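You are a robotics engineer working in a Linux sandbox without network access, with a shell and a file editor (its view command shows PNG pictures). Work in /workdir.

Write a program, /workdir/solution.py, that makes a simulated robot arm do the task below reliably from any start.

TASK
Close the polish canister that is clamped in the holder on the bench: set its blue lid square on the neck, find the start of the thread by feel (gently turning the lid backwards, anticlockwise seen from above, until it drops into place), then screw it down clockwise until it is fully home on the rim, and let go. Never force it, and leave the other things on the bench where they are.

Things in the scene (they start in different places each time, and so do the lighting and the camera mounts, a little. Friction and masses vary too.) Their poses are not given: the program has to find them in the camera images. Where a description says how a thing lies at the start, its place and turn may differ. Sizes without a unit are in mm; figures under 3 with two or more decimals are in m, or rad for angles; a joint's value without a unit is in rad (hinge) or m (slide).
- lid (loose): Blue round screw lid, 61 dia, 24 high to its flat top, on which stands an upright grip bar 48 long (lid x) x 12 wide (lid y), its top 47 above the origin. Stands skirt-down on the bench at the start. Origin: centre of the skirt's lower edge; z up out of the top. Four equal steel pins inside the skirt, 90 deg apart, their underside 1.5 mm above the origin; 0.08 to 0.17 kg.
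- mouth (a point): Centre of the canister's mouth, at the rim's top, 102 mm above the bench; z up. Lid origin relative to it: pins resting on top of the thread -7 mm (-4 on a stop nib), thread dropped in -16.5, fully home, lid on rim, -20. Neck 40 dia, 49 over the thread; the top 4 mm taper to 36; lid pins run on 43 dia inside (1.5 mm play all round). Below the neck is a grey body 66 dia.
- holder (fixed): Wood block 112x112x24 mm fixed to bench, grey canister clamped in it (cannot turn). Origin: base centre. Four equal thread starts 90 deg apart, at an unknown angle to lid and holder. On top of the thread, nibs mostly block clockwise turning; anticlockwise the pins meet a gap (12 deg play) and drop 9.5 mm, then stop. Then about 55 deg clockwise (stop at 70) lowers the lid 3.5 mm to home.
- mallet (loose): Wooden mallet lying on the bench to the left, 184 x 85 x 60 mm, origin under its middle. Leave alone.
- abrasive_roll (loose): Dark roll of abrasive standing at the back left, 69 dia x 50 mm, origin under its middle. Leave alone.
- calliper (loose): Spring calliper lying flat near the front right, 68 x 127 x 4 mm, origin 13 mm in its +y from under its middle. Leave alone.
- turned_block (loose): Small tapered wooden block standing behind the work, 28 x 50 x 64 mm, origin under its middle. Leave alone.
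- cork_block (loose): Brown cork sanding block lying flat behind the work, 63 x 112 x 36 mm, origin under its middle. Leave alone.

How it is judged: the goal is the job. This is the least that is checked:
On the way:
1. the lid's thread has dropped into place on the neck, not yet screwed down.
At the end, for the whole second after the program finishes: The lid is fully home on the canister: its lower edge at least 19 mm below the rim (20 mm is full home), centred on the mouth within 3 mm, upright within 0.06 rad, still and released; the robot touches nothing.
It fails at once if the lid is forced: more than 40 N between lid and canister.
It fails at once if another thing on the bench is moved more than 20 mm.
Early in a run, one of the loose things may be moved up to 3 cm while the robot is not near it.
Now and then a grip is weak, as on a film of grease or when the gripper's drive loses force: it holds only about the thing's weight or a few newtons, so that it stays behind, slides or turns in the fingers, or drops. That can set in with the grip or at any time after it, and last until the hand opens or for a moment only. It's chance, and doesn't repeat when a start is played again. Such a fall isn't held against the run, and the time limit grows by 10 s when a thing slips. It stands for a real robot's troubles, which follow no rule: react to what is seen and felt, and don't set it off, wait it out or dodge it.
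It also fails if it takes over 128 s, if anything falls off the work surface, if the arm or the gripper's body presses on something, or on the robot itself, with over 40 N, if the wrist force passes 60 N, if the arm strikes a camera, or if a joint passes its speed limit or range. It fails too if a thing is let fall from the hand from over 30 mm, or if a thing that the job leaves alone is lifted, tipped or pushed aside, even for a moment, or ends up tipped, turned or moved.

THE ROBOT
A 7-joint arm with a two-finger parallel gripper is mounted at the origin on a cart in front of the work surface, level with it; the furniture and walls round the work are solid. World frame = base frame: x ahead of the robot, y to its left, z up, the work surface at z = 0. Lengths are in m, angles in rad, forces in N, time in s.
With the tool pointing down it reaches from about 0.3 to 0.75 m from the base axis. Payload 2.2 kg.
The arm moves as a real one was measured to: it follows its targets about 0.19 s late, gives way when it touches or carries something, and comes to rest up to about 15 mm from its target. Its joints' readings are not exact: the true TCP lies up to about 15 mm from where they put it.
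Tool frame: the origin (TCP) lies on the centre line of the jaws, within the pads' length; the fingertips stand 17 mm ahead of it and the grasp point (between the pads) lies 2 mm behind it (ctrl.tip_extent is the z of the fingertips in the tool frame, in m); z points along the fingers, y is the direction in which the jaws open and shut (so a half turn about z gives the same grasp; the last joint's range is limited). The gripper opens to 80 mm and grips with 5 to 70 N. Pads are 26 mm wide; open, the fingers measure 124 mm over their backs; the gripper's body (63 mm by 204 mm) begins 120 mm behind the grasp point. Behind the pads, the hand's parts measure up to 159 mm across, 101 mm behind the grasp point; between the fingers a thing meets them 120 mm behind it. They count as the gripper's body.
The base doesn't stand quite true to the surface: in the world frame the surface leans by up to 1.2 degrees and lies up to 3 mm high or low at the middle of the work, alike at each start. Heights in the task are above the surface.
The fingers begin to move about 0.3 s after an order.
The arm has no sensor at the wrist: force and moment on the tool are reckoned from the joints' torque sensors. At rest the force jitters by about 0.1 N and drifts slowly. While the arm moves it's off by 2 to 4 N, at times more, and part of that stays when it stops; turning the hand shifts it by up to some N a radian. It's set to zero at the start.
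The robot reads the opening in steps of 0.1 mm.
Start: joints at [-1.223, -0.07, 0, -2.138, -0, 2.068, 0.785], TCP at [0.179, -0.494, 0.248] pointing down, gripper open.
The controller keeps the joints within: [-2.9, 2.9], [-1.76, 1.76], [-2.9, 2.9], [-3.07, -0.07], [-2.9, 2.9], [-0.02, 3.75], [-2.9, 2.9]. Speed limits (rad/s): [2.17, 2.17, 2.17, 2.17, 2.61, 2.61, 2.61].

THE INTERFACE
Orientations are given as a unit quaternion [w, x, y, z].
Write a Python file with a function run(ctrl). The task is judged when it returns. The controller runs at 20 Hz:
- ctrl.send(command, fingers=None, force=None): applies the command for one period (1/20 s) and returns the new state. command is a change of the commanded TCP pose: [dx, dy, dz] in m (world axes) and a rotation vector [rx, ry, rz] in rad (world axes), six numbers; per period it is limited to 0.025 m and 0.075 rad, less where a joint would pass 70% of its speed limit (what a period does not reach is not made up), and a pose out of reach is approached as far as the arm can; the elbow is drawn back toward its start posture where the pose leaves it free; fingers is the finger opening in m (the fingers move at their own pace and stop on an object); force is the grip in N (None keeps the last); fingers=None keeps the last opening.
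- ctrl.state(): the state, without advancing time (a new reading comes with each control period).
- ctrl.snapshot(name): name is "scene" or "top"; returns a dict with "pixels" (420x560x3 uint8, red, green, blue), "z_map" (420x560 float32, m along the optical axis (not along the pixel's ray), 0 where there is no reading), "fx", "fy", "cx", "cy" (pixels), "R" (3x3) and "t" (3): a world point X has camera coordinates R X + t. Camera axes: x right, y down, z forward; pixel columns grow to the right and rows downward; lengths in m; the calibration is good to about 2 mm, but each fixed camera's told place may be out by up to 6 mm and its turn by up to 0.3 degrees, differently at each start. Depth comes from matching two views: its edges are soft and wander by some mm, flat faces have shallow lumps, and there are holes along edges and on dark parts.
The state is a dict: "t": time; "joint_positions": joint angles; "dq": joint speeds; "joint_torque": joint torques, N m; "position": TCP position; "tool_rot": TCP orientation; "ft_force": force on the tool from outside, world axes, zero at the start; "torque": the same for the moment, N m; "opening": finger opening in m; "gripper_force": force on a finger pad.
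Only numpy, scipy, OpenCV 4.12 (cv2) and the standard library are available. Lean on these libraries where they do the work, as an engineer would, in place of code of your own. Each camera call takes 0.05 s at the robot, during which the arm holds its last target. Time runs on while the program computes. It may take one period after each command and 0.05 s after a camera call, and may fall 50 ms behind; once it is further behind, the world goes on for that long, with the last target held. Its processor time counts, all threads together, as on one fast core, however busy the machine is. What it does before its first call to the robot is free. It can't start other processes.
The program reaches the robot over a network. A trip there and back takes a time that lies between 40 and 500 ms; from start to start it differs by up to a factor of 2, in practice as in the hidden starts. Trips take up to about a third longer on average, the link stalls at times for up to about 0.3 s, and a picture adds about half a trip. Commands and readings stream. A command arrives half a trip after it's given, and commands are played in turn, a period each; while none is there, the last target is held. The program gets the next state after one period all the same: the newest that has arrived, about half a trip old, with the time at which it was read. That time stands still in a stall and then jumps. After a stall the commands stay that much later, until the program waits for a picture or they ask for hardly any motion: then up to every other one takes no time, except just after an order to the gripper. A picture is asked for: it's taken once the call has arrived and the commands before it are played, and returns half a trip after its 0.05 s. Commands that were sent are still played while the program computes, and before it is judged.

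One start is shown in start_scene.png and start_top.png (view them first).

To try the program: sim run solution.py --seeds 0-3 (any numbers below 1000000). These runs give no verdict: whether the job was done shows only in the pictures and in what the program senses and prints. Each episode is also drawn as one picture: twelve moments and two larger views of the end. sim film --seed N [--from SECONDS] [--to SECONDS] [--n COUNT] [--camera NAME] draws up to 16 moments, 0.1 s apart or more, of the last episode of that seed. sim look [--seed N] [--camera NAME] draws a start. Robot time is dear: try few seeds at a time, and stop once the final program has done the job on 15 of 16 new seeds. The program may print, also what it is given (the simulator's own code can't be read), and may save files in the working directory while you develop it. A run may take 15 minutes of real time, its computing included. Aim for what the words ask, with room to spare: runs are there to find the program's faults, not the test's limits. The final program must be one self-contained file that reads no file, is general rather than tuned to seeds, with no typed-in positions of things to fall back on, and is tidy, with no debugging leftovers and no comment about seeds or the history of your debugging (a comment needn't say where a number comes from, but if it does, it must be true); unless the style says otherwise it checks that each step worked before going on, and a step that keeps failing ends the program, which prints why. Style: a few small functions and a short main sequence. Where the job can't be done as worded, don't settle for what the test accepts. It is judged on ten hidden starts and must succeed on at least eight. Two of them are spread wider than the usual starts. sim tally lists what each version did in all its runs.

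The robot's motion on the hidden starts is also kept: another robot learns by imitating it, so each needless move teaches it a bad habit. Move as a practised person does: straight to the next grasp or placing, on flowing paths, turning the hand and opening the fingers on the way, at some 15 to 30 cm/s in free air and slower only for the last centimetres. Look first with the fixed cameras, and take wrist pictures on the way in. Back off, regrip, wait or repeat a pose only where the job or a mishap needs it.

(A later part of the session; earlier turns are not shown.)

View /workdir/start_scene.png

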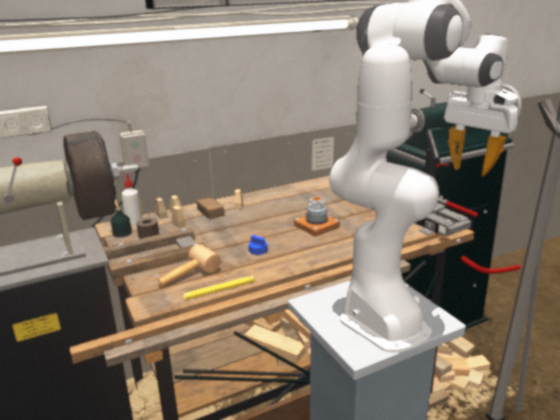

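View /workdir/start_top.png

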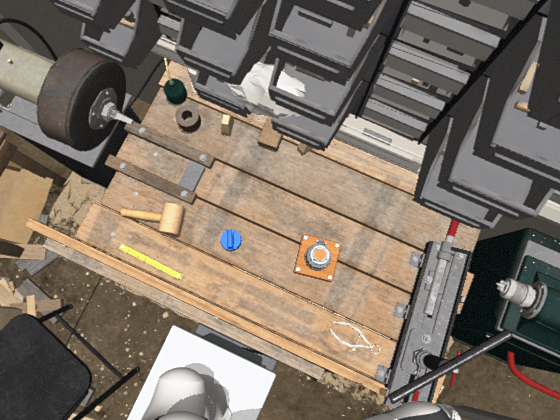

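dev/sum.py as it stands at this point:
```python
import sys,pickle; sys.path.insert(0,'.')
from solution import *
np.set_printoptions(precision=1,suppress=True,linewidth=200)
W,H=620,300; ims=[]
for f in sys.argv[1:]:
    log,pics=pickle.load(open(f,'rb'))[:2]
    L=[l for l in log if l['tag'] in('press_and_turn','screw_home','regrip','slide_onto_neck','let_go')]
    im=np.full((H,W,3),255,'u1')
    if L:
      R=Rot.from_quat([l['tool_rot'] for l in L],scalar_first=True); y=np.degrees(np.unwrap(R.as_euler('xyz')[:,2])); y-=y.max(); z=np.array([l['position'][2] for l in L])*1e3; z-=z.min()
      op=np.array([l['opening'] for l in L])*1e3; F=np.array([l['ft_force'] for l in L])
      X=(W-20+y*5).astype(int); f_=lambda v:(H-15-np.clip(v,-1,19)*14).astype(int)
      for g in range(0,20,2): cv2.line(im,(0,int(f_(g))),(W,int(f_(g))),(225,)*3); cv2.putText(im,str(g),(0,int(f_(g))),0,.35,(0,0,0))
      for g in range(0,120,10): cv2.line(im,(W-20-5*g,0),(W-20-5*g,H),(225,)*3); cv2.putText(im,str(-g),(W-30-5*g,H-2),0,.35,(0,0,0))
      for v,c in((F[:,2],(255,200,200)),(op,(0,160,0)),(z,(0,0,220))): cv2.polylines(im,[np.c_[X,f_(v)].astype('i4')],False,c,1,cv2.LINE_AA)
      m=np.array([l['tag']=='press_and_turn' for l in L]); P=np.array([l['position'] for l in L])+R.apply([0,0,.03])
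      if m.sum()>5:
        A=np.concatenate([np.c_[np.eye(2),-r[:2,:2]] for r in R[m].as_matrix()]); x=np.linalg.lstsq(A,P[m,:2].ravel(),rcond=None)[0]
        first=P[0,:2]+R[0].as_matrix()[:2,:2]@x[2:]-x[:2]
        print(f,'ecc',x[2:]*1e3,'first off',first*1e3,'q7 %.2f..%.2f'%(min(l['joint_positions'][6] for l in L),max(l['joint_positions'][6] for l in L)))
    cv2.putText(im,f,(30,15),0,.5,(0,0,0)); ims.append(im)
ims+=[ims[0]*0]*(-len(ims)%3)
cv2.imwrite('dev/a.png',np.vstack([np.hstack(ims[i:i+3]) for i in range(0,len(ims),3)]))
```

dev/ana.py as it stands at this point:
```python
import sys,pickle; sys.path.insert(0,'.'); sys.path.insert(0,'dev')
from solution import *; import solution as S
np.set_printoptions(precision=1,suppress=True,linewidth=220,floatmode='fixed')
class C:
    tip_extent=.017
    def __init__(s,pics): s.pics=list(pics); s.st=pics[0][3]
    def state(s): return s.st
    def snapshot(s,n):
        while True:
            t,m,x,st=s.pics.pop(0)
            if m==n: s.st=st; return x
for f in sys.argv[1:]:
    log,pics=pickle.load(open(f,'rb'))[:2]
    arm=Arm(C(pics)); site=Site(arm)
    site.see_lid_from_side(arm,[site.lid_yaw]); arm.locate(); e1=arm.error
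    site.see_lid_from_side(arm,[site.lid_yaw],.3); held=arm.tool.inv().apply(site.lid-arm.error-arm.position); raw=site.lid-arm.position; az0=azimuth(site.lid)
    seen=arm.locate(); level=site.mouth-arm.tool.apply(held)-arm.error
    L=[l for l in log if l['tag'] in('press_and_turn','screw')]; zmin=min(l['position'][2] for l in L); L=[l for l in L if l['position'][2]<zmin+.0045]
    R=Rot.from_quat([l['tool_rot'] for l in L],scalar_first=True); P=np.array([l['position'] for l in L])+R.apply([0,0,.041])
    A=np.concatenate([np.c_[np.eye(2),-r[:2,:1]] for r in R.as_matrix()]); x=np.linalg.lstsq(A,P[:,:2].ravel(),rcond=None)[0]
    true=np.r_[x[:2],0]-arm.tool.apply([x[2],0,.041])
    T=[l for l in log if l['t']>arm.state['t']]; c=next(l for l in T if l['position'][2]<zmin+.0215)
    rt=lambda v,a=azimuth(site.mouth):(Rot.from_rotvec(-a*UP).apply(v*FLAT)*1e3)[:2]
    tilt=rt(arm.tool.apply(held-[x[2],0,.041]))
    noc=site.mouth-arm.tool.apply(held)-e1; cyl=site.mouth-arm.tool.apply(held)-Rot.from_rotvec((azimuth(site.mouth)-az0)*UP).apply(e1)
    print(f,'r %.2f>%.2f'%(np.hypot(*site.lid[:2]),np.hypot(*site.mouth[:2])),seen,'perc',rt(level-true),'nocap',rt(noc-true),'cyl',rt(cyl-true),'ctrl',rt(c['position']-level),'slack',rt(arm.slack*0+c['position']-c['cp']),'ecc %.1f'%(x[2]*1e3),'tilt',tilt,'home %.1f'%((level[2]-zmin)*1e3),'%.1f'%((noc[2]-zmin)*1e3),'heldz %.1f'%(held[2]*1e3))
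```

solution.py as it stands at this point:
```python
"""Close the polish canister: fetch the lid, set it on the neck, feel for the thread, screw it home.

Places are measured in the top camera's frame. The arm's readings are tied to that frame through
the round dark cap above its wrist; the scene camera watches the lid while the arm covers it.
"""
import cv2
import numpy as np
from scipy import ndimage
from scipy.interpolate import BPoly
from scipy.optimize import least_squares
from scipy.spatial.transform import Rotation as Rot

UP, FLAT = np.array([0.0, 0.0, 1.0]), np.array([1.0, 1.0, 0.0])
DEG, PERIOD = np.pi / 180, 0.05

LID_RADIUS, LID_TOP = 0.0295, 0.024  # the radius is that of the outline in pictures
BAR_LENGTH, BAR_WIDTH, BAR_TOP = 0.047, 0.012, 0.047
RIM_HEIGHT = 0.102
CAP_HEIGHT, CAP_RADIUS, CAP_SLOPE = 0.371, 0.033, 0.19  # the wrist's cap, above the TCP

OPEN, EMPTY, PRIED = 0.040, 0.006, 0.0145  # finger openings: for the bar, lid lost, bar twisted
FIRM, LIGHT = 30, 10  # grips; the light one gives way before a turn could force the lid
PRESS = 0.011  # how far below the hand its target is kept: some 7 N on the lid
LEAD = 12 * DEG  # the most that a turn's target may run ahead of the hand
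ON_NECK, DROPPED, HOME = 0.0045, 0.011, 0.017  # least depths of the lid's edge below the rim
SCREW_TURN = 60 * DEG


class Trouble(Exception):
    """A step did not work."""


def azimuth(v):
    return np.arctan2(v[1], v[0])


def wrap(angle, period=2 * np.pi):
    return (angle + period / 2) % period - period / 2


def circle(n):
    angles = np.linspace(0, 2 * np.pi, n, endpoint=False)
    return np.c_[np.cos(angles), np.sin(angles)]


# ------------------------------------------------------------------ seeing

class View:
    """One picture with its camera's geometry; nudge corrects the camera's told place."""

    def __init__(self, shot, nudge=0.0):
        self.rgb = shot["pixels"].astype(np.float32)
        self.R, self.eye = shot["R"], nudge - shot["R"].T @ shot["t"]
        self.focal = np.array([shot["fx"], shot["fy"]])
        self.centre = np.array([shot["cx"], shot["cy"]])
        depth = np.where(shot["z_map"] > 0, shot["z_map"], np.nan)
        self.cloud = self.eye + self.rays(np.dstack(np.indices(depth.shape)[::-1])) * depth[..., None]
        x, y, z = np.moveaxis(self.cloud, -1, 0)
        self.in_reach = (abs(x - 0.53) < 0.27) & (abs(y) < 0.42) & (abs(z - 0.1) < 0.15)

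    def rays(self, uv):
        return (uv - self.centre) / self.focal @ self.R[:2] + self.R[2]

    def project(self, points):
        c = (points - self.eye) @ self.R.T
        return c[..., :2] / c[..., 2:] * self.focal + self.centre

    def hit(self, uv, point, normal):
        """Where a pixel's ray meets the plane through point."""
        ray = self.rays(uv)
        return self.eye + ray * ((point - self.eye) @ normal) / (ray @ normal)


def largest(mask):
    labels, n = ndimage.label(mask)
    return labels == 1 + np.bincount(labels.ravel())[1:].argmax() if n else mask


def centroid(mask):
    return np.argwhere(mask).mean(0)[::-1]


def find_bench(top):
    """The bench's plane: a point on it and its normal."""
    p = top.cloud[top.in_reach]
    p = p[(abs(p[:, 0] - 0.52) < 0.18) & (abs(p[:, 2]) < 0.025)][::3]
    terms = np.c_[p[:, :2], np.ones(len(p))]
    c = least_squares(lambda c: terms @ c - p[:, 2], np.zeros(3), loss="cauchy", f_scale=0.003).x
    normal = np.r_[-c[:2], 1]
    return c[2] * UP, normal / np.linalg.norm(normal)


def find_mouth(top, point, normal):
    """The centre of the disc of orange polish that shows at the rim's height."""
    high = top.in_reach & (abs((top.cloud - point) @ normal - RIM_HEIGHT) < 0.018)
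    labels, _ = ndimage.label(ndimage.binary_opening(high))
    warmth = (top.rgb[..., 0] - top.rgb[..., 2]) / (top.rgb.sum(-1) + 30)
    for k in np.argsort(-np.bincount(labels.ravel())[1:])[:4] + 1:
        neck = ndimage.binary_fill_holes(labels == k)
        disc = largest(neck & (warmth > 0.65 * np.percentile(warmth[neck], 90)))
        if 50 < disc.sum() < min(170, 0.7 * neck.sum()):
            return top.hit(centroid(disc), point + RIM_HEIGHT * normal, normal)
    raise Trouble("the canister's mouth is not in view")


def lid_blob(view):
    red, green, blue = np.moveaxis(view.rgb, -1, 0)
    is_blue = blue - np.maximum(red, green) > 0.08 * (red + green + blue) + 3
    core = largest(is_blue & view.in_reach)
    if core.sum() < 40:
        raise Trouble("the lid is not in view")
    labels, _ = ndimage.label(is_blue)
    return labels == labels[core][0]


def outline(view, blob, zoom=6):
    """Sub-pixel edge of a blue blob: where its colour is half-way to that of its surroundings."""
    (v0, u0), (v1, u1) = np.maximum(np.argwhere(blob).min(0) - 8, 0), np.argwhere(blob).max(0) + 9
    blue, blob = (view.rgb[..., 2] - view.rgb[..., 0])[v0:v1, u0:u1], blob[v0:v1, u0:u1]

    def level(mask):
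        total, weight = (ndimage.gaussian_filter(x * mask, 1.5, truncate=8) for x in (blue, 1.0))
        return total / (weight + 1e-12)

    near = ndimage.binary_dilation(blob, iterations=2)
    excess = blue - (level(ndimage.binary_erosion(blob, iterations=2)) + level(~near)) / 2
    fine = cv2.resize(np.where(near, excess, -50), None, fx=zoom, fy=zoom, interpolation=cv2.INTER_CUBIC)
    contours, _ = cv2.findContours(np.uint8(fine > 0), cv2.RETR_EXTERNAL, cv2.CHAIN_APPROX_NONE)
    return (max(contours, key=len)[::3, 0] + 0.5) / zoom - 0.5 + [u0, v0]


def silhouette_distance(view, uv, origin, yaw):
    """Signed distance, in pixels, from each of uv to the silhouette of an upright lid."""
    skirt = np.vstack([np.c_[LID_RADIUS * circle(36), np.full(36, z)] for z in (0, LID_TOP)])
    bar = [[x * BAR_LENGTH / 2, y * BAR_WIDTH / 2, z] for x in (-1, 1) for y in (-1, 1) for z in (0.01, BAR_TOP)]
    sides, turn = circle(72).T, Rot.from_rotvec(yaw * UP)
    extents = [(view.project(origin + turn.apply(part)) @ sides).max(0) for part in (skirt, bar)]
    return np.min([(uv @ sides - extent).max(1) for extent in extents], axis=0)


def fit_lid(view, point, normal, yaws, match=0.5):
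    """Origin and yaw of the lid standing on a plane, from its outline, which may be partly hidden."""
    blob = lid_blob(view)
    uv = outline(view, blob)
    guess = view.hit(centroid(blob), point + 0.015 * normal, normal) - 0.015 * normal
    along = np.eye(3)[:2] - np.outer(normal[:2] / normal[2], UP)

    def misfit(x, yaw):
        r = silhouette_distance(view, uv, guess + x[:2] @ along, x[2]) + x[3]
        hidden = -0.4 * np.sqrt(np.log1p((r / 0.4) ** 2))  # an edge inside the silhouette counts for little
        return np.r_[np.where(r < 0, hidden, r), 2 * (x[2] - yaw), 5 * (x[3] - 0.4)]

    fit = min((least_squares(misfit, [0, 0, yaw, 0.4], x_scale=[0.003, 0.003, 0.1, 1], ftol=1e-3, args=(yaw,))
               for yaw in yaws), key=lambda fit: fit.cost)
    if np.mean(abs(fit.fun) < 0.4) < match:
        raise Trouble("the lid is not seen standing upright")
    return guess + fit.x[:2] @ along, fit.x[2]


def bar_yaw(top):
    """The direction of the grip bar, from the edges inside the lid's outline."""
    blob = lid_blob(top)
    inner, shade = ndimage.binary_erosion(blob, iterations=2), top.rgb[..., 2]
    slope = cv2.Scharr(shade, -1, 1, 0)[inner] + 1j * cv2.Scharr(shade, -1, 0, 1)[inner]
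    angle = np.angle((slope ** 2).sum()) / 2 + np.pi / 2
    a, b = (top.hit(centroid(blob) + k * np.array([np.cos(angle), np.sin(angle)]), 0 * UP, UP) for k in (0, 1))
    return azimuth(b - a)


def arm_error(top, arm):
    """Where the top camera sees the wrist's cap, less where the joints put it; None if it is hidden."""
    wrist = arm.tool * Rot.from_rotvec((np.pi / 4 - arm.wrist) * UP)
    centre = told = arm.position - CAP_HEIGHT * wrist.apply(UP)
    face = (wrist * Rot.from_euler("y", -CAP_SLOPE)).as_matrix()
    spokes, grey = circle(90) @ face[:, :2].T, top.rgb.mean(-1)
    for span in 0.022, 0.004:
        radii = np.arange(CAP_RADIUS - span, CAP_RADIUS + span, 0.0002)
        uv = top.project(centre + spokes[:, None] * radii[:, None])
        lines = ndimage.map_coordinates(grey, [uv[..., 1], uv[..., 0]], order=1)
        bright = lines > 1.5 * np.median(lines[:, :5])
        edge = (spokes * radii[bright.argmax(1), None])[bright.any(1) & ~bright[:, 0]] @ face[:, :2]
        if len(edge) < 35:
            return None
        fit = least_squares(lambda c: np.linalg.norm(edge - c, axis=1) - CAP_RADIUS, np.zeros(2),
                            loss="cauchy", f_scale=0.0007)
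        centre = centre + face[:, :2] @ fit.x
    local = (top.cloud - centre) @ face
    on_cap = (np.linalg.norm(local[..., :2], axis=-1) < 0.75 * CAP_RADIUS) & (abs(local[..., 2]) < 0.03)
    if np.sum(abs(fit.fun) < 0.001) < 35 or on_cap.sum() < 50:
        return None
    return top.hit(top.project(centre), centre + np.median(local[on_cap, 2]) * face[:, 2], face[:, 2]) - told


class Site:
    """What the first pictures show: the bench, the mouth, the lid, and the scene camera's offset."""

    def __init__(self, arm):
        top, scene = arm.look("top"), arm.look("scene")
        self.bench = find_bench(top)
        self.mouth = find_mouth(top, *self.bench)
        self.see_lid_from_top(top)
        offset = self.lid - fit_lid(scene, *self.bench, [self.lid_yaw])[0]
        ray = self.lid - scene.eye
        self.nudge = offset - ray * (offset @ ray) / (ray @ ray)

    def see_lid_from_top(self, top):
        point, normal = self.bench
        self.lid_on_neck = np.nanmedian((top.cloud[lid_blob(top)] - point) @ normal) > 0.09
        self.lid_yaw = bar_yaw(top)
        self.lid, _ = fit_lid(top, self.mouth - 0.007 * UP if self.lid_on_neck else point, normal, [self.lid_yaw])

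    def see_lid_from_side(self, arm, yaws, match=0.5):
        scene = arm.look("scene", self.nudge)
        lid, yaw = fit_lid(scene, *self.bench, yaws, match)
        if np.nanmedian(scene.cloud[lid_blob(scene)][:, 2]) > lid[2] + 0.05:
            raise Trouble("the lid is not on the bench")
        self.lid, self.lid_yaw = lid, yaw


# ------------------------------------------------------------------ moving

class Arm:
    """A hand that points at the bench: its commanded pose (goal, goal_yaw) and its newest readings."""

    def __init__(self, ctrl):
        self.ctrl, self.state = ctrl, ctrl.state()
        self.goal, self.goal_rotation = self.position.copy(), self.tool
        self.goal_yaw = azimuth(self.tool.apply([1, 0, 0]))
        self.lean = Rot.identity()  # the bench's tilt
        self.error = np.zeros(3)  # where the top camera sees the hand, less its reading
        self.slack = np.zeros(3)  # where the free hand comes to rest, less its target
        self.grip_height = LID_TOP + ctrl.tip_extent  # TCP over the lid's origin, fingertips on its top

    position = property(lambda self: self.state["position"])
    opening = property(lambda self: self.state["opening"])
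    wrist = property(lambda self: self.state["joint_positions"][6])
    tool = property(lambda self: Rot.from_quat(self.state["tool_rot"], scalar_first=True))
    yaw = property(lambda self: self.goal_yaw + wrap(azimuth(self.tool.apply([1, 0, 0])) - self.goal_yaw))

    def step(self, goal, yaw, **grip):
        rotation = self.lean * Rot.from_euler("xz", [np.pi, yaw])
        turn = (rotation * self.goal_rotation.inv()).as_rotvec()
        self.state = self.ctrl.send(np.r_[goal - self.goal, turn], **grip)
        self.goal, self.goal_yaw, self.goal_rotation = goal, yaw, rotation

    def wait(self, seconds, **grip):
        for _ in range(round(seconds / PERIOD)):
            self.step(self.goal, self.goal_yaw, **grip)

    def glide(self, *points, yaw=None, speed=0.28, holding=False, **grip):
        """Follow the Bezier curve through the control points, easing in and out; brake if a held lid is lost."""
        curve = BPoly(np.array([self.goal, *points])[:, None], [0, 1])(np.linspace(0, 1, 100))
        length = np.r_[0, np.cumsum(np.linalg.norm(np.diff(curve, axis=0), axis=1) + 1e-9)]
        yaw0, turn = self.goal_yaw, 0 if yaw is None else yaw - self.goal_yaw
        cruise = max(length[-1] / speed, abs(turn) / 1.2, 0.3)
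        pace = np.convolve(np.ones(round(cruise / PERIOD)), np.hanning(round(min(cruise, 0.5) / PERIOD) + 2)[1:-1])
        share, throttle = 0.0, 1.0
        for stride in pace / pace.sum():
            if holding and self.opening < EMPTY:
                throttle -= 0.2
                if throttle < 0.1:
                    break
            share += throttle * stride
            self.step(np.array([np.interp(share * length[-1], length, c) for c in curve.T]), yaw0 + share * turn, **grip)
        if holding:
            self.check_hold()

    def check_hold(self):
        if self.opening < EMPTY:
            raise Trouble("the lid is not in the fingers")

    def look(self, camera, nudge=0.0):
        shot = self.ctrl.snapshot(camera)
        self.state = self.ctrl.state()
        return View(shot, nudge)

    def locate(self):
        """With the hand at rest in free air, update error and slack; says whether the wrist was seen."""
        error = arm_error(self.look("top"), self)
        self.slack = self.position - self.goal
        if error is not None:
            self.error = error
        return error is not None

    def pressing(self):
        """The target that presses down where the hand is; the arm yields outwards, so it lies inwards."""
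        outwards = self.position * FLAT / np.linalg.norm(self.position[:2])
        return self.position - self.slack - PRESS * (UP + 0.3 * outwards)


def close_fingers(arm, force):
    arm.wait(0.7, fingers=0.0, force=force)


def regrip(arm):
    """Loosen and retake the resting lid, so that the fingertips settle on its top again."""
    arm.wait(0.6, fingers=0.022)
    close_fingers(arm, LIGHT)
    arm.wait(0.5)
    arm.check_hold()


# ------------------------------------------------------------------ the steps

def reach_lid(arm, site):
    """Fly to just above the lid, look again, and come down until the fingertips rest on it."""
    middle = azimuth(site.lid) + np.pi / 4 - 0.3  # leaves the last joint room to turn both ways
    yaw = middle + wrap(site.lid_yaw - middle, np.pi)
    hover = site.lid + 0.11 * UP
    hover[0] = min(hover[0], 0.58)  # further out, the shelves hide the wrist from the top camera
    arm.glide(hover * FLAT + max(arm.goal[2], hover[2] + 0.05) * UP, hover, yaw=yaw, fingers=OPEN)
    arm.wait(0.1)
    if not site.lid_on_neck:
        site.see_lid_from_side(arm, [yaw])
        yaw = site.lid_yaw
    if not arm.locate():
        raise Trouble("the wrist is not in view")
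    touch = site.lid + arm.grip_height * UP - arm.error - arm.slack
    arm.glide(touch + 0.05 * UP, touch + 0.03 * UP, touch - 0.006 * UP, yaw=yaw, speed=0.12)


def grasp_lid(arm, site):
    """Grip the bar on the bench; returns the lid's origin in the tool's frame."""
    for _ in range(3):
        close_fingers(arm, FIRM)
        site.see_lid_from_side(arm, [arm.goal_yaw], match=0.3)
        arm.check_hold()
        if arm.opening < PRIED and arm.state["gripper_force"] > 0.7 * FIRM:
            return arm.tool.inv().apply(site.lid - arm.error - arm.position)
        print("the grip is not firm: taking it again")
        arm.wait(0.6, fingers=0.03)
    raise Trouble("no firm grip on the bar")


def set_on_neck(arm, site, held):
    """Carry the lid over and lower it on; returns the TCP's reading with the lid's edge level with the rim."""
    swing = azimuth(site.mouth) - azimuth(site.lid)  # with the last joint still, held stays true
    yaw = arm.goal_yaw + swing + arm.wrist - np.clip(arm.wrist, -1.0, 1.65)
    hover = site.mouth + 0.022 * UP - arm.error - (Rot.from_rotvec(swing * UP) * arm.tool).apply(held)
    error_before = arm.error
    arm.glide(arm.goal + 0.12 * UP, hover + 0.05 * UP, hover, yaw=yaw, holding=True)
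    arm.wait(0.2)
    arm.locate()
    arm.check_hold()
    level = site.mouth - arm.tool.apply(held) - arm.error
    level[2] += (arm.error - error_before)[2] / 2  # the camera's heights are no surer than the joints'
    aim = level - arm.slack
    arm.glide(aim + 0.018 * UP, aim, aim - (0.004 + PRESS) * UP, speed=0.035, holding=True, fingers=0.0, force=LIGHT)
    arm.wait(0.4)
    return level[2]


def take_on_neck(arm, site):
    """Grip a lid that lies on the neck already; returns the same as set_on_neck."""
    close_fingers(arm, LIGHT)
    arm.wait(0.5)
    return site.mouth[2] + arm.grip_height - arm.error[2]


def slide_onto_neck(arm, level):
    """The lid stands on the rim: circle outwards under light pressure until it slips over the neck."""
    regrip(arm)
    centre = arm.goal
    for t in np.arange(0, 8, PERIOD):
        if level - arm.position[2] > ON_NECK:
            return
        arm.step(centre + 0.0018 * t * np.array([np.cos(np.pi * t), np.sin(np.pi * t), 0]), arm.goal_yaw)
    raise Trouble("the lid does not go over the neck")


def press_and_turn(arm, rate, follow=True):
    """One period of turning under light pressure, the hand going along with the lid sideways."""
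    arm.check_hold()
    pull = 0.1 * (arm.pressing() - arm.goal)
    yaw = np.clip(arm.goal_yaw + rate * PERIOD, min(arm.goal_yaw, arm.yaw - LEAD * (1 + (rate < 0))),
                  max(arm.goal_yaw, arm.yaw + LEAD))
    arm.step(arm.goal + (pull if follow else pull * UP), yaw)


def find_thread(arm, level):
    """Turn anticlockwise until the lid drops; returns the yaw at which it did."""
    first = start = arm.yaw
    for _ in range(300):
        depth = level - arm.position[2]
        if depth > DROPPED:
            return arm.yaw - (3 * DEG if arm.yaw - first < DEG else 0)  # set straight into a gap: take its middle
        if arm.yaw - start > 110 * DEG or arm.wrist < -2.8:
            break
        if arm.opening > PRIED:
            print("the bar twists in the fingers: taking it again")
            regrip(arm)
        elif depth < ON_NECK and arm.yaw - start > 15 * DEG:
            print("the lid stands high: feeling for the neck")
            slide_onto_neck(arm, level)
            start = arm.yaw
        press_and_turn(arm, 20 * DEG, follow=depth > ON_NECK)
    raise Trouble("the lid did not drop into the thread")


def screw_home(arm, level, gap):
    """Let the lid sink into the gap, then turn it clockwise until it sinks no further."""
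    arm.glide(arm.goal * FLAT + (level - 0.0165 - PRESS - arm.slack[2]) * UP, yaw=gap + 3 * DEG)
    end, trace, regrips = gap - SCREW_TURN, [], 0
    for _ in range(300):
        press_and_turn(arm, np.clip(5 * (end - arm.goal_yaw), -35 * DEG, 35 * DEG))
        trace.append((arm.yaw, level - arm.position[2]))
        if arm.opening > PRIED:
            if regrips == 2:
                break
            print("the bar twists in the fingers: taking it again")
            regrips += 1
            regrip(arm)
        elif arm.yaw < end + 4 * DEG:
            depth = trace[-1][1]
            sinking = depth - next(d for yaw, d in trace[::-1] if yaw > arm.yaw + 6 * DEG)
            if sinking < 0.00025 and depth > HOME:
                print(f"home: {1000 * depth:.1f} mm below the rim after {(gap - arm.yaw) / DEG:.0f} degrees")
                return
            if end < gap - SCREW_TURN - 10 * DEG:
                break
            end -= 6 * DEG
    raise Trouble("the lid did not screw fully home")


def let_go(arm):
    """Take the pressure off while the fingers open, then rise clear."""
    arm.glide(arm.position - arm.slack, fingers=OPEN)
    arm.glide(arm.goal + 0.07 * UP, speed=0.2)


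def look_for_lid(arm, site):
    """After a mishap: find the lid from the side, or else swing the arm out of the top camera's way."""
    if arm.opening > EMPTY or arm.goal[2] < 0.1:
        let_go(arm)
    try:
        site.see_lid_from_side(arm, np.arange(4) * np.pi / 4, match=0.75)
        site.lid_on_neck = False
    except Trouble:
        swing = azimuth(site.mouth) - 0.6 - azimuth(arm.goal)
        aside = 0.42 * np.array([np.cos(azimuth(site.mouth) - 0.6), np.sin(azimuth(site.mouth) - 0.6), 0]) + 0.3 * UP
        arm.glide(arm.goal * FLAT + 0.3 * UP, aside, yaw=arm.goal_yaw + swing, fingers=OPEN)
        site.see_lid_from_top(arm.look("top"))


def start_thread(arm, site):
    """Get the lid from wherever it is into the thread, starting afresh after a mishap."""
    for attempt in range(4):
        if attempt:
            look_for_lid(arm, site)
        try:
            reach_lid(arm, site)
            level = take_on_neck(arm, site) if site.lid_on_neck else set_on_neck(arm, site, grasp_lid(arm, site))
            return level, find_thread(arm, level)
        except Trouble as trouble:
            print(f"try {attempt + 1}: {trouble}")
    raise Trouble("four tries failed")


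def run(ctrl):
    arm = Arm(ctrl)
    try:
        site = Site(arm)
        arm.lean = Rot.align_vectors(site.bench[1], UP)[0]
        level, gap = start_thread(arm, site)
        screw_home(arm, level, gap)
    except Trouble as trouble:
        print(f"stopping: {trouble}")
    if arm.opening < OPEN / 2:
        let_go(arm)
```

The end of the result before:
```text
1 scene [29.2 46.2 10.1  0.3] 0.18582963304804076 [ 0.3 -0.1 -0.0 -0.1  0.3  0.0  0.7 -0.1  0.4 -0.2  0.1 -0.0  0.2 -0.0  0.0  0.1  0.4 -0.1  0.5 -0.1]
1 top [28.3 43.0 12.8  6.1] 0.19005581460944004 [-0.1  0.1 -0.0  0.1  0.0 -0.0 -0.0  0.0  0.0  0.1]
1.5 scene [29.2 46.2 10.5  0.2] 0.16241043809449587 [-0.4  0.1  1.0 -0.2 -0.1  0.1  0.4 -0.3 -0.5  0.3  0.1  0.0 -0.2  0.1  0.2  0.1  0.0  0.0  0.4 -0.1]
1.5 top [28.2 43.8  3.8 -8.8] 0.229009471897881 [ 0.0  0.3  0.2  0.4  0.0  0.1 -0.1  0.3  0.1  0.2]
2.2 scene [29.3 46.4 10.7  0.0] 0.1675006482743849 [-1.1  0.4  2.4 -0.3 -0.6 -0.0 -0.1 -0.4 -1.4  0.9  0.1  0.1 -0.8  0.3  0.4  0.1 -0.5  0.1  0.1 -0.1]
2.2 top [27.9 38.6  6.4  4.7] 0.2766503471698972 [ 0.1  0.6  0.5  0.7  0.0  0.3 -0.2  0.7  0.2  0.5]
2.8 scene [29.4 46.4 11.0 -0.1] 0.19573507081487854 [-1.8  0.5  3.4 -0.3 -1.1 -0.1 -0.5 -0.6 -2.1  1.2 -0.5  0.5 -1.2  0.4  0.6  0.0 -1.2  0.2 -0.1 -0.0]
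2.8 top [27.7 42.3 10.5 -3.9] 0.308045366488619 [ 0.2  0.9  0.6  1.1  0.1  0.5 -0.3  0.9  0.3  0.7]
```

```bash
cd /workdir; python3 - <<'E'
s=open('solution.py').read()
def rep(a,b):
    global s
    assert s.count(a)==1,a
    s=s.replace(a,b)
def block(a,b,new):
    global s
    i=s.index(a); j=s.index(b,i) if b else len(s); s=s[:i]+new+s[j:]
block('LID_RADIUS, LID_TOP =','class Trouble','''LID_RADIUS, LID_TOP = 0.0293, 0.024  # widths are those of the outline in pictures
BAR_LENGTH, BAR_WIDTH, BAR_TOP = 0.0465, 0.011, 0.047
RIM_HEIGHT = 0.102
CAP_HEIGHT, CAP_RADIUS, CAP_SLOPE = 0.371, 0.033, 0.19  # the wrist's cap, above the TCP
HAND_SKEW = np.array([0.022, 0.004, 0.0])  # true tilt less the joints' reading, with the arm along x

OPEN, EMPTY = 0.040, 0.006  # finger openings: round the bar; with the lid lost
STRAINED, TWISTED = 0.013, 0.0155  # openings as a blocked bar prises the fingers apart
FIRM, LIGHT = 30, 10  # grips; the light one gives way if the lid is blocked
PRESS = 0.010  # how far below the hand its target is kept: some 8 N on the lid
ON_NECK, DROPPING, IN_THREAD, HOME = 0.004, 0.010, 0.013, 0.0165  # least depths as read, below the rim


''')
rep('''    def __init__(self, shot, nudge=0.0):
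        self.rgb = shot["pixels"].astype(np.float32)
''','''    def __init__(self, shot, gamma, nudge):
        self.rgb, self.gamma = shot["pixels"].astype(np.float32), gamma
''')
rep('''"""One picture with its camera's geometry; nudge corrects the camera's told place."""''','''"""One picture. Its colours mix linearly when raised to gamma; nudge corrects the camera's told place."""''')
rep('''    blue, blob = (view.rgb[..., 2] - view.rgb[..., 0])[v0:v1, u0:u1], blob[v0:v1, u0:u1]
''','''    light, blob = (view.rgb[v0:v1, u0:u1] / 255) ** view.gamma, blob[v0:v1, u0:u1]
    blue = light[..., 2] - light[..., 0]
''')
rep("np.where(near, excess, -50)","np.where(near, excess, -0.1)")
rep("5 * (x[3] - 0.4)]","5 * x[3]]")
rep("[0, 0, yaw, 0.4]","[0, 0, yaw, 0]")
rep("yaws, match=0.5):\n    \"\"\"Origin","yaws, match=0.4):\n    \"\"\"Origin")
rep("def see_lid_from_side(self, arm, yaws, match=0.5)","def see_lid_from_side(self, arm, yaws, match=0.4)")
rep("wrist = arm.tool * Rot","wrist = Rot.from_rotvec(skew(arm.position)) * arm.tool * Rot")
rep('''    for span in 0.022, 0.004:
''','''    shelves = ndimage.binary_dilation(top.cloud[..., 2] > told[2] + 0.25, iterations=5)
    for span, tolerance in (0.022, 0.003), (0.004, 0.0007):
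''')
rep('''        edge = (spokes * radii[bright.argmax(1), None])[bright.any(1) & ~bright[:, 0]] @ face[:, :2]
''','''        u, v = uv[np.arange(len(uv)), bright.argmax(1)].T
        clear = bright.any(1) & ~bright[:, 0] & ~ndimage.map_coordinates(shelves, [v, u], order=0)
        edge = (spokes * radii[bright.argmax(1), None])[clear] @ face[:, :2]
''')
rep('loss="cauchy", f_scale=0.0007)','loss="cauchy", f_scale=tolerance)')
rep('''# ------------------------------------------------------------------ seeing
''','''def skew(position):
    return Rot.from_rotvec(azimuth(position) * UP).apply(HAND_SKEW)


# ------------------------------------------------------------------ seeing
''')
block('class Arm:',None,'''class Arm:
    """A hand that points at the bench: its commanded pose (goal, goal_yaw) and its newest readings."""

    def __init__(self, ctrl):
        self.ctrl, self.state = ctrl, ctrl.state()
        self.goal, self.goal_rotation = self.position.copy(), self.tool
        self.goal_yaw, self.tilt = azimuth(self.tool.apply([1, 0, 0])), np.zeros(3)
        self.normal = UP  # the bench's
        self.error = None  # where the top camera sees the hand, less its reading
        self.slack = np.zeros(3)  # where the free hand comes to rest sideways, less its target
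        self.grip_height = LID_TOP + ctrl.tip_extent  # TCP over the lid's origin, fingertips on its top

    position = property(lambda self: self.state["position"])
    opening = property(lambda self: self.state["opening"])
    wrist = property(lambda self: self.state["joint_positions"][6])
    tool = property(lambda self: Rot.from_quat(self.state["tool_rot"], scalar_first=True))
    yaw = property(lambda self: self.goal_yaw + wrap(azimuth(self.tool.apply([1, 0, 0])) - self.goal_yaw))

    def step(self, goal, yaw, **grip):
        self.tilt = self.tilt + 0.2 * (np.cross(UP, self.normal) - skew(goal) - self.tilt)
        rotation = Rot.from_rotvec(self.tilt) * Rot.from_euler("xz", [np.pi, yaw])
        turn = (rotation * self.goal_rotation.inv()).as_rotvec()
        self.state = self.ctrl.send(np.r_[goal - self.goal, turn], **grip)
        self.goal, self.goal_yaw, self.goal_rotation = goal, yaw, rotation

    def wait(self, seconds, **grip):
        for _ in range(round(seconds / PERIOD)):
            self.step(self.goal, self.goal_yaw, **grip)

    def glide(self, *points, yaw=None, speed=0.28, creep=0.0, holding=False, **grip):
        """Follow the Bezier curve through the control points, slowly for its last creep metres."""
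        curve = BPoly(np.array([self.goal, *points])[:, None], [0, 1])(np.linspace(0, 1, 100))
        length = np.r_[0, np.cumsum(np.linalg.norm(np.diff(curve, axis=0), axis=1) + 1e-9)]
        yaw0, turn = self.goal_yaw, 0 if yaw is None else yaw - self.goal_yaw
        fast = round(max((length[-1] - creep) / speed, abs(turn) / 1.2, 0.25) / PERIOD)
        ease = np.hanning(min(fast, 10) + 2)[1:-1]
        slow = np.full(round(creep / 0.03 / PERIOD), 0.03 * PERIOD)
        pace = np.convolve(np.r_[np.full(fast, (length[-1] - slow.sum()) / fast), slow], ease / ease.sum())
        done, throttle = 0.0, 1.0
        for stride in pace:
            if holding and self.opening < EMPTY:
                throttle -= 0.2
                if throttle < 0.1:
                    break
            done += throttle * stride
            share = min(done / (length[-1] - creep), 1)
            self.step(np.array([np.interp(done, length, c) for c in curve.T]), yaw0 + share * turn, **grip)
        if holding:
            self.check_hold()

    def check_hold(self):
        if self.opening < EMPTY:
            raise Trouble("the lid is not in the fingers")

    def look(self, camera, nudge=0.0):
        shot = self.ctrl.snapshot(camera)
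        self.state = self.ctrl.state()
        return View(shot, 2.2 if camera == "scene" else 1.0, nudge)

    def locate(self):
        """With the hand at rest in free air, update its slack and, if the wrist is in view, its error."""
        error = arm_error(self.look("top"), self)
        self.slack = (self.position - self.goal) * FLAT
        if error is not None:
            self.error = error
        if self.error is None:
            raise Trouble("the wrist is not in view")


def close_fingers(arm, force):
    arm.wait(0.7, fingers=0.0, force=force)


def regrip(arm):
    """Loosen the resting lid so that it settles, and take it again with the fingertips on its top."""
    arm.wait(0.5, fingers=0.022)
    close_fingers(arm, LIGHT)
    arm.wait(0.5)
    arm.check_hold()


def press_and_turn(arm, rate, follow=True):
    """One period of turning under light pressure; with follow, the hand goes with the lid sideways."""
    arm.check_hold()
    outwards = arm.position * FLAT / np.linalg.norm(arm.position[:2])  # the way the pressed arm yields
    pull = 0.1 * (arm.position - arm.slack - PRESS * (UP + 0.2 * outwards) - arm.goal)
    yaw = np.clip(arm.goal_yaw + rate * PERIOD,  # the target never gets far ahead of the hand
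                  min(arm.goal_yaw, arm.yaw - 24 * DEG), max(arm.goal_yaw, arm.yaw + 12 * DEG))
    arm.step(arm.goal + (pull if follow else pull * UP), yaw)


def let_go(arm):
    """Take the pressure off while the fingers open, then rise clear."""
    arm.glide(arm.position - arm.slack, fingers=OPEN)
    arm.glide(arm.goal + 0.07 * UP, speed=0.2)


# ------------------------------------------------------------------ the steps

def reach_lid(arm, site):
    """Fly to just above the lid, look again, and come down until the fingertips rest on it."""
    middle = azimuth(site.lid) + np.pi / 4 - 0.25  # leaves the last joint room to turn both ways
    yaw = middle + wrap(site.lid_yaw - middle, np.pi)
    hover = site.lid + 0.11 * UP
    if not site.lid_on_neck:
        hover[0] = min(hover[0], 0.57)  # further out, the shelves hide the wrist from the top camera
    arm.glide(hover * FLAT + max(arm.goal[2], hover[2] + 0.05) * UP, hover, yaw=yaw, fingers=OPEN)
    if not site.lid_on_neck:
        site.see_lid_from_side(arm, [yaw])
        yaw = site.lid_yaw
    arm.locate()
    touch = site.lid + arm.grip_height * UP - arm.error - arm.slack
    arm.glide(touch + 0.06 * UP, touch + 0.04 * UP, touch - 0.005 * UP, yaw=yaw, speed=0.15, creep=0.012)


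def grasp_lid(arm, site):
    """Grip the bar on the bench; returns the lid's origin in the tool's frame."""
    for _ in range(3):
        close_fingers(arm, FIRM)
        site.see_lid_from_side(arm, [arm.goal_yaw], match=0.3)
        arm.check_hold()
        if arm.opening < STRAINED and arm.state["gripper_force"] > 0.7 * FIRM:
            return arm.tool.inv().apply(site.lid - arm.error - arm.position)
        print("the grip is not firm: taking it again")
        arm.wait(0.6, fingers=OPEN)
    raise Trouble("no firm grip on the bar")


def set_on_neck(arm, site, held):
    """Carry the lid over and lower it on; returns the TCP's height with the lid's edge level with the rim."""
    swing = azimuth(site.mouth) - azimuth(site.lid)
    turn = swing + arm.wrist - np.clip(arm.wrist, -1.0, 1.5)  # the last joint moves only to gain room
    hover = site.mouth + 0.014 * UP - arm.error - arm.slack - (Rot.from_rotvec(turn * UP) * arm.tool).apply(held)
    error_before = arm.error
    arm.glide(arm.goal + 0.12 * UP, hover + 0.05 * UP, hover + 0.06 * UP, hover,
              yaw=arm.goal_yaw + turn, creep=0.015, holding=True)
    arm.locate()
    arm.check_hold()
    level = site.mouth - arm.tool.apply(held) - arm.error
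    level[2] += (arm.error - error_before)[2] / 2  # the camera's heights are no surer than the joints'
    aim = level - arm.slack
    arm.glide(aim + 0.012 * UP, aim + 0.006 * UP, aim - (0.006 + PRESS) * UP,
              speed=0.03, holding=True, fingers=0.0, force=LIGHT)
    arm.wait(0.3)
    return level[2]


def take_on_neck(arm, site):
    """Grip a lid that lies on the neck already; returns the same as set_on_neck."""
    arm.glide(arm.goal - 0.008 * UP)
    close_fingers(arm, LIGHT)
    arm.wait(0.5)
    return site.mouth[2] + arm.grip_height - arm.error[2]


def slide_onto_neck(arm, level):
    """The lid stands high: let it settle, or else circle outwards until it slips over the neck."""
    regrip(arm)
    centre = arm.goal * FLAT + (arm.position[2] - PRESS) * UP
    for t in np.arange(0, 10, PERIOD):
        if level - arm.position[2] > ON_NECK:
            return
        aim = centre + (0.004 + 0.0011 * t) * np.array([np.cos(np.pi * t), np.sin(np.pi * t), 0])
        arm.step(arm.goal + 0.4 * (aim - arm.goal), arm.goal_yaw)
    raise Trouble("the lid does not go over the neck")


def find_thread(arm, level):
    """Turn anticlockwise until the lid drops."""
    start = arm.yaw
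    for _ in range(300):
        depth = level - arm.position[2]
        if depth > DROPPING or (depth > ON_NECK and arm.opening > STRAINED):
            gap = arm.yaw
            arm.glide(arm.goal * FLAT + (level - 0.0165 - PRESS) * UP, yaw=gap - (4 * DEG if depth < DROPPING else 0))
            for _ in range(20):
                if level - arm.position[2] > IN_THREAD:
                    return
                arm.wait(PERIOD)
            print("the lid hangs: taking it again")
            regrip(arm)
        elif arm.yaw - start > 110 * DEG or arm.wrist < -2.75:
            break
        elif depth < ON_NECK and (arm.yaw - start > 16 * DEG or arm.opening > STRAINED):
            print("the lid stands high: feeling for the neck")
            slide_onto_neck(arm, level)
            start = arm.yaw
        press_and_turn(arm, 20 * DEG, follow=depth > ON_NECK)
    raise Trouble("the lid did not drop into the thread")


def screw_home(arm, level):
    """Turn clockwise, to a set angle past where the thread is felt to draw the lid down, and check it is home."""
    yaws, depths, extra, regrips = [], [], 0.0, 0
    start = lead_in = arm.yaw
    for _ in range(400):
        end = lead_in - 42 * DEG - extra
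        press_and_turn(arm, np.clip(5 * (end - arm.goal_yaw), -35 * DEG, 0))
        depth = level - arm.position[2]
        if arm.yaw < start - 3 * DEG:
            yaws.append(arm.yaw)
            depths.append(depth)
            if depth < min(depths) + 0.0005:
                lead_in = arm.yaw
        if arm.opening > TWISTED and regrips < 2:
            print("the bar twists in the fingers: taking it again")
            regrips += 1
            regrip(arm)
        elif arm.opening > TWISTED or arm.yaw < start - 115 * DEG or arm.wrist > 2.8 or extra > 13 * DEG:
            break
        elif arm.yaw < end + 5 * DEG:
            sinking = depth - np.interp(-arm.yaw - 5 * DEG, -np.minimum.accumulate(yaws), depths)
            if sinking < 0.0002 and depth > max(HOME, min(depths) + 0.0015):
                print(f"home: {1000 * depth:.1f} mm below the rim, after {(start - arm.yaw) / DEG:.0f} degrees")
                return
            extra += 6 * DEG
    raise Trouble("the lid did not screw fully home")


def look_for_lid(arm, site):
    """After a mishap: find the lid from the side, or else swing the arm out of the top camera's way."""
    if arm.opening > EMPTY or arm.goal[2] < 0.1:
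        let_go(arm)
    try:
        site.see_lid_from_side(arm, np.arange(4) * np.pi / 4, match=0.75)
        site.lid_on_neck = False
    except Trouble:
        bearing = azimuth(site.mouth) - 0.6
        aside = np.array([0.42 * np.cos(bearing), 0.42 * np.sin(bearing), 0.3])
        arm.glide(arm.goal * FLAT + 0.3 * UP, aside, yaw=arm.goal_yaw + bearing - azimuth(arm.goal), fingers=OPEN)
        site.see_lid_from_top(arm.look("top"))


def start_thread(arm, site):
    """Get the lid from wherever it is into the thread, starting afresh after a mishap."""
    for attempt in range(4):
        if attempt:
            look_for_lid(arm, site)
        try:
            reach_lid(arm, site)
            level = take_on_neck(arm, site) if site.lid_on_neck else set_on_neck(arm, site, grasp_lid(arm, site))
            find_thread(arm, level)
            return level
        except Trouble as trouble:
            print(f"try {attempt + 1}: {trouble}")
    raise Trouble("four tries failed")


def run(ctrl):
    arm = Arm(ctrl)
    try:
        site = Site(arm)
        arm.normal = site.bench[1]
        level = start_thread(arm, site)
        screw_home(arm, level)
    except Trouble as trouble:
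        print(f"stopping: {trouble}")
    if arm.opening < OPEN * 0.9:
        let_go(arm)
''')
open('solution.py','w').write(s)
E
sed -i "s/'screw_home','regrip'/'screw_home','find_thread','regrip'/" dev/sum.py
python3 dev/ana.py dev/L*.pkl
```

```text
dev/L1200.pkl r 0.53>0.52 None perc [-2.6  0.0] nocap [3.3 5.0] cyl [0.4 0.8] ctrl [ 2.5 -0.7] slack [-7.2 -2.7] ecc 7.8 tilt [-2.7 -2.1] home 19.9 20.9 heldz 40.3
dev/L2677.pkl r 0.61>0.54 None perc [-1.9 -2.7] nocap [ 2.7 -0.9] cyl [-1.0 -1.2] ctrl [-2.2  2.2] slack [-2.1 -3.0] ecc -7.3 tilt [-3.4  1.2] home 20.7 18.9 heldz 43.0
dev/L3751.pkl r 0.50>0.71 None perc [6.6 5.6] nocap [6.6 5.6] cyl [2.0 2.6] ctrl [-8.0 -1.4] slack [-6.5 -0.1] ecc -6.3 tilt [-4.1 -4.3] home 17.9 17.9 heldz 41.2
dev/L5291.pkl r 0.45>0.61 None perc [-8.7 -1.9] nocap [-5.4 -0.5] cyl [-11.2  -3.9] ctrl [-0.7  0.9] slack [-5.7 -3.2] ecc -2.1 tilt [5.7 2.2] home 19.8 17.3 heldz 42.7
dev/L8972.pkl r 0.57>0.52 None perc [-0.6  0.9] nocap [6.2 3.7] cyl [ 1.0 -0.7] ctrl [ 1.6 -0.8] slack [-6.6 -2.9] ecc 6.6 tilt [-1.9 -1.4] home 17.7 19.5 heldz 41.7
```

```bash
cd /workdir; python3 - <<'E'
s=open('solution.py').read()
def rep(a,b):
    global s
    assert s.count(a)==1,a
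    s=s.replace(a,b)
rep("wrist = Rot.from_rotvec(skew(arm.position)) * arm.tool * Rot","wrist = arm.tool * Rot")
rep("self.error = None  # where the top camera sees the hand, less its reading","self.error = None  # where the top camera sees the wrist, less its reading")
rep('''    def check_hold(self):''','''    def offset(self, near):
        """The TCP's true place less its reading, with the hand near a given point."""
        return self.error + CAP_HEIGHT * np.cross(UP, skew(near))

    def check_hold(self):''')
rep("site.lid + arm.grip_height * UP - arm.error - arm.slack","site.lid + arm.grip_height * UP - arm.offset(site.lid) - arm.slack")
rep("site.lid - arm.error - arm.position","site.lid - arm.offset(site.lid) - arm.position")
rep('''    hover = site.mouth + 0.014 * UP - arm.error - arm.slack - (Rot.from_rotvec(turn * UP) * arm.tool).apply(held)
''','''    tool = Rot.from_rotvec(turn * UP) * arm.tool
    hover = site.mouth + 0.014 * UP - tool.apply(held) - arm.offset(site.mouth) - arm.slack
''')
rep("site.mouth - arm.tool.apply(held) - arm.error\n","site.mouth - arm.tool.apply(held) - arm.offset(site.mouth)\n")
open('solution.py','w').write(s)
s=open('dev/ana.py').read()
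s=s.replace("site.lid-arm.error-arm.position","site.lid-arm.offset(site.lid)-arm.position").replace("held)-arm.error","held)-arm.offset(site.mouth)").replace("seen=arm.locate();","arm.locate(); seen=arm.error is not e1; sk=arm.offset(site.mouth)-arm.error;").replace("held)-e1","held)-sk-e1").replace("held)-Rot","held)-sk-Rot").replace("'ctrl',","'hover',rt(arm.position-level),'%.1f'%((arm.position-level)[2]*1e3),'ctrl',")
open('dev/ana.py','w').write(s)
E
python3 dev/ana.py dev/L*.pkl; mkdir -p dev/old; mv dev/L*.pkl dev/old; cat solution.py dev/rec.py > dev/x.py; sim run dev/x.py --seeds 4-7; python3 dev/ana.py dev/L*.pkl;  python3 dev/sum.py dev/L*.pkl
```

View /workdir/dev/a.png

```text
dev/L1200.pkl r 0.53>0.52 True perc [-2.2  0.1] nocap [-1.9  1.5] cyl [0.4 0.8] hover [-5.2 -1.9] 16.1 ctrl [ 2.2 -0.8] slack [-7.2 -2.7] ecc 7.8 tilt [-2.9 -2.2] home 19.8 20.8 heldz 40.1
dev/L2677.pkl r 0.61>0.54 True perc [-1.8 -2.7] nocap [-0.4 -2.1] cyl [-1.0 -1.2] hover [-3.0 -2.3] 16.2 ctrl [-2.3  2.2] slack [-2.1 -3.0] ecc -7.3 tilt [-3.3  1.1] home 20.5 18.9 heldz 42.6
dev/L3751.pkl r 0.50>0.71 False perc [2.2 3.2] nocap [2.2 3.2] cyl [2.0 2.6] hover [-0.8 -4.4] 16.0 ctrl [-3.7  0.9] slack [-6.5 -0.1] ecc -6.3 tilt [-4.2 -4.3] home 17.9 17.9 heldz 40.9
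dev/L5291.pkl r 0.45>0.61 True perc [-8.3 -1.8] nocap [-9.3 -2.4] cyl [-11.3  -3.9] hover [-3.1 -6.9] 12.1 ctrl [-1.1  0.8] slack [-5.7 -3.2] ecc -2.1 tilt [5.6 2.1] home 19.8 17.3 heldz 42.5
dev/L8972.pkl r 0.57>0.52 True perc [-0.4  1.0] nocap [1.4 0.8] cyl [ 1.0 -0.7] hover [-4.2 -5.0] 20.9 ctrl [ 1.3 -0.8] slack [-6.6 -2.9] ecc 6.6 tilt [-2.0 -1.4] home 17.4 19.5 heldz 41.5
seed 4: ran (20.72 s, 0.07 s of it while the program computed)
  peaks (forces smoothed over 0.04 s; joint_speed as a share of its limit): {'wrist_N': 14.17, 'joint_speed': 0.38}
  printed:
    home: 17.8 mm below the rim, after 67 degrees
    dev/L5291.pkl
seed 5: ran (26.56 s, 0.07 s of it while the program computed)
  peaks (forces smoothed over 0.04 s; joint_speed as a share of its limit): {'wrist_N': 10.54, 'joint_speed': 0.42}
  printed:
    the lid stands high: feeling for the neck
    the lid hangs: taking it again
    the bar twists in the fingers: taking it again
    the bar twists in the fingers: taking it again
    stopping: the lid did not screw fully home
    dev/L3751.pkl
seed 6: ran (23.01 s, 0.07 s of it while the program computed)
  peaks (forces smoothed over 0.04 s; joint_speed as a share of its limit): {'wrist_N': 12.79, 'joint_speed': 0.34}
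  printed:
    home: 18.8 mm below the rim, after 64 degrees
    dev/L8972.pkl
seed 7: ran (22.9 s, 0.1 s of it while the program computed)
  peaks (forces smoothed over 0.04 s; joint_speed as a share of its limit): {'wrist_N': 11.47, 'joint_speed': 0.31}
  printed:
    the grip is not firm: taking it again
    home: 18.2 mm below the rim, after 66 degrees
    dev/L7537.pkl
seed 4 drawn, picture: /workdir/pics/film_15_4.png
seed 5 drawn, picture: /workdir/pics/film_15_5.png
seed 6 drawn, picture: /workdir/pics/film_15_6.png
seed 7 drawn, picture: /workdir/pics/film_15_7.png
4 run
dev/L3751.pkl r 0.50>0.71 False perc [-2.5  0.6] nocap [-2.5  0.6] cyl [-2.6  0.1] hover [-1.0 -0.7] 10.5 ctrl [-2.2  2.0] slack [-7.3  0.3] ecc -2.7 tilt [-5.8  3.1] home 17.1 17.1 heldz 40.9
dev/L5291.pkl r 0.45>0.61 True perc [-1.5  0.4] nocap [-2.3  0.5] cyl [-3.9 -1.0] hover [-4.1 -1.9] 9.0 ctrl [-1.4  0.4] slack [-9.1 -3.2] ecc 4.7 tilt [-3.2  0.9] home 18.6 17.0 heldz 43.4
dev/L7537.pkl r 0.54>0.58 True perc [-5.9  0.2] nocap [-4.0  0.9] cyl [-4.6  0.3] hover [ 0.3 -2.0] 8.9 ctrl [2.1 1.0] slack [-7.2 -3.2] ecc -4.1 tilt [2.7 0.4] home 19.2 17.5 heldz 41.5
dev/L8972.pkl r 0.57>0.52 True perc [-0.1 -1.7] nocap [1.9 0.5] cyl [ 1.3 -1.0] hover [3.4 1.6] 15.8 ctrl [0.6 0.2] slack [-2.1 -3.0] ecc 5.1 tilt [-1.6 -0.6] home 17.5 20.1 heldz 40.7
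dev/L3751.pkl ecc [-1.8  9. ] first off [-0.1  0. ] q7 -1.46..-1.02
dev/L5291.pkl ecc [ 5.  -0.1] first off [-0.4  0.3] q7 -0.49..0.74
dev/L7537.pkl ecc [-3.4 -0.4] first off [-1.1  1.2] q7 -0.28..0.96
dev/L8972.pkl ecc [ 5.  -0.5] first off [-0.1 -0.2] q7 -0.10..1.14
```

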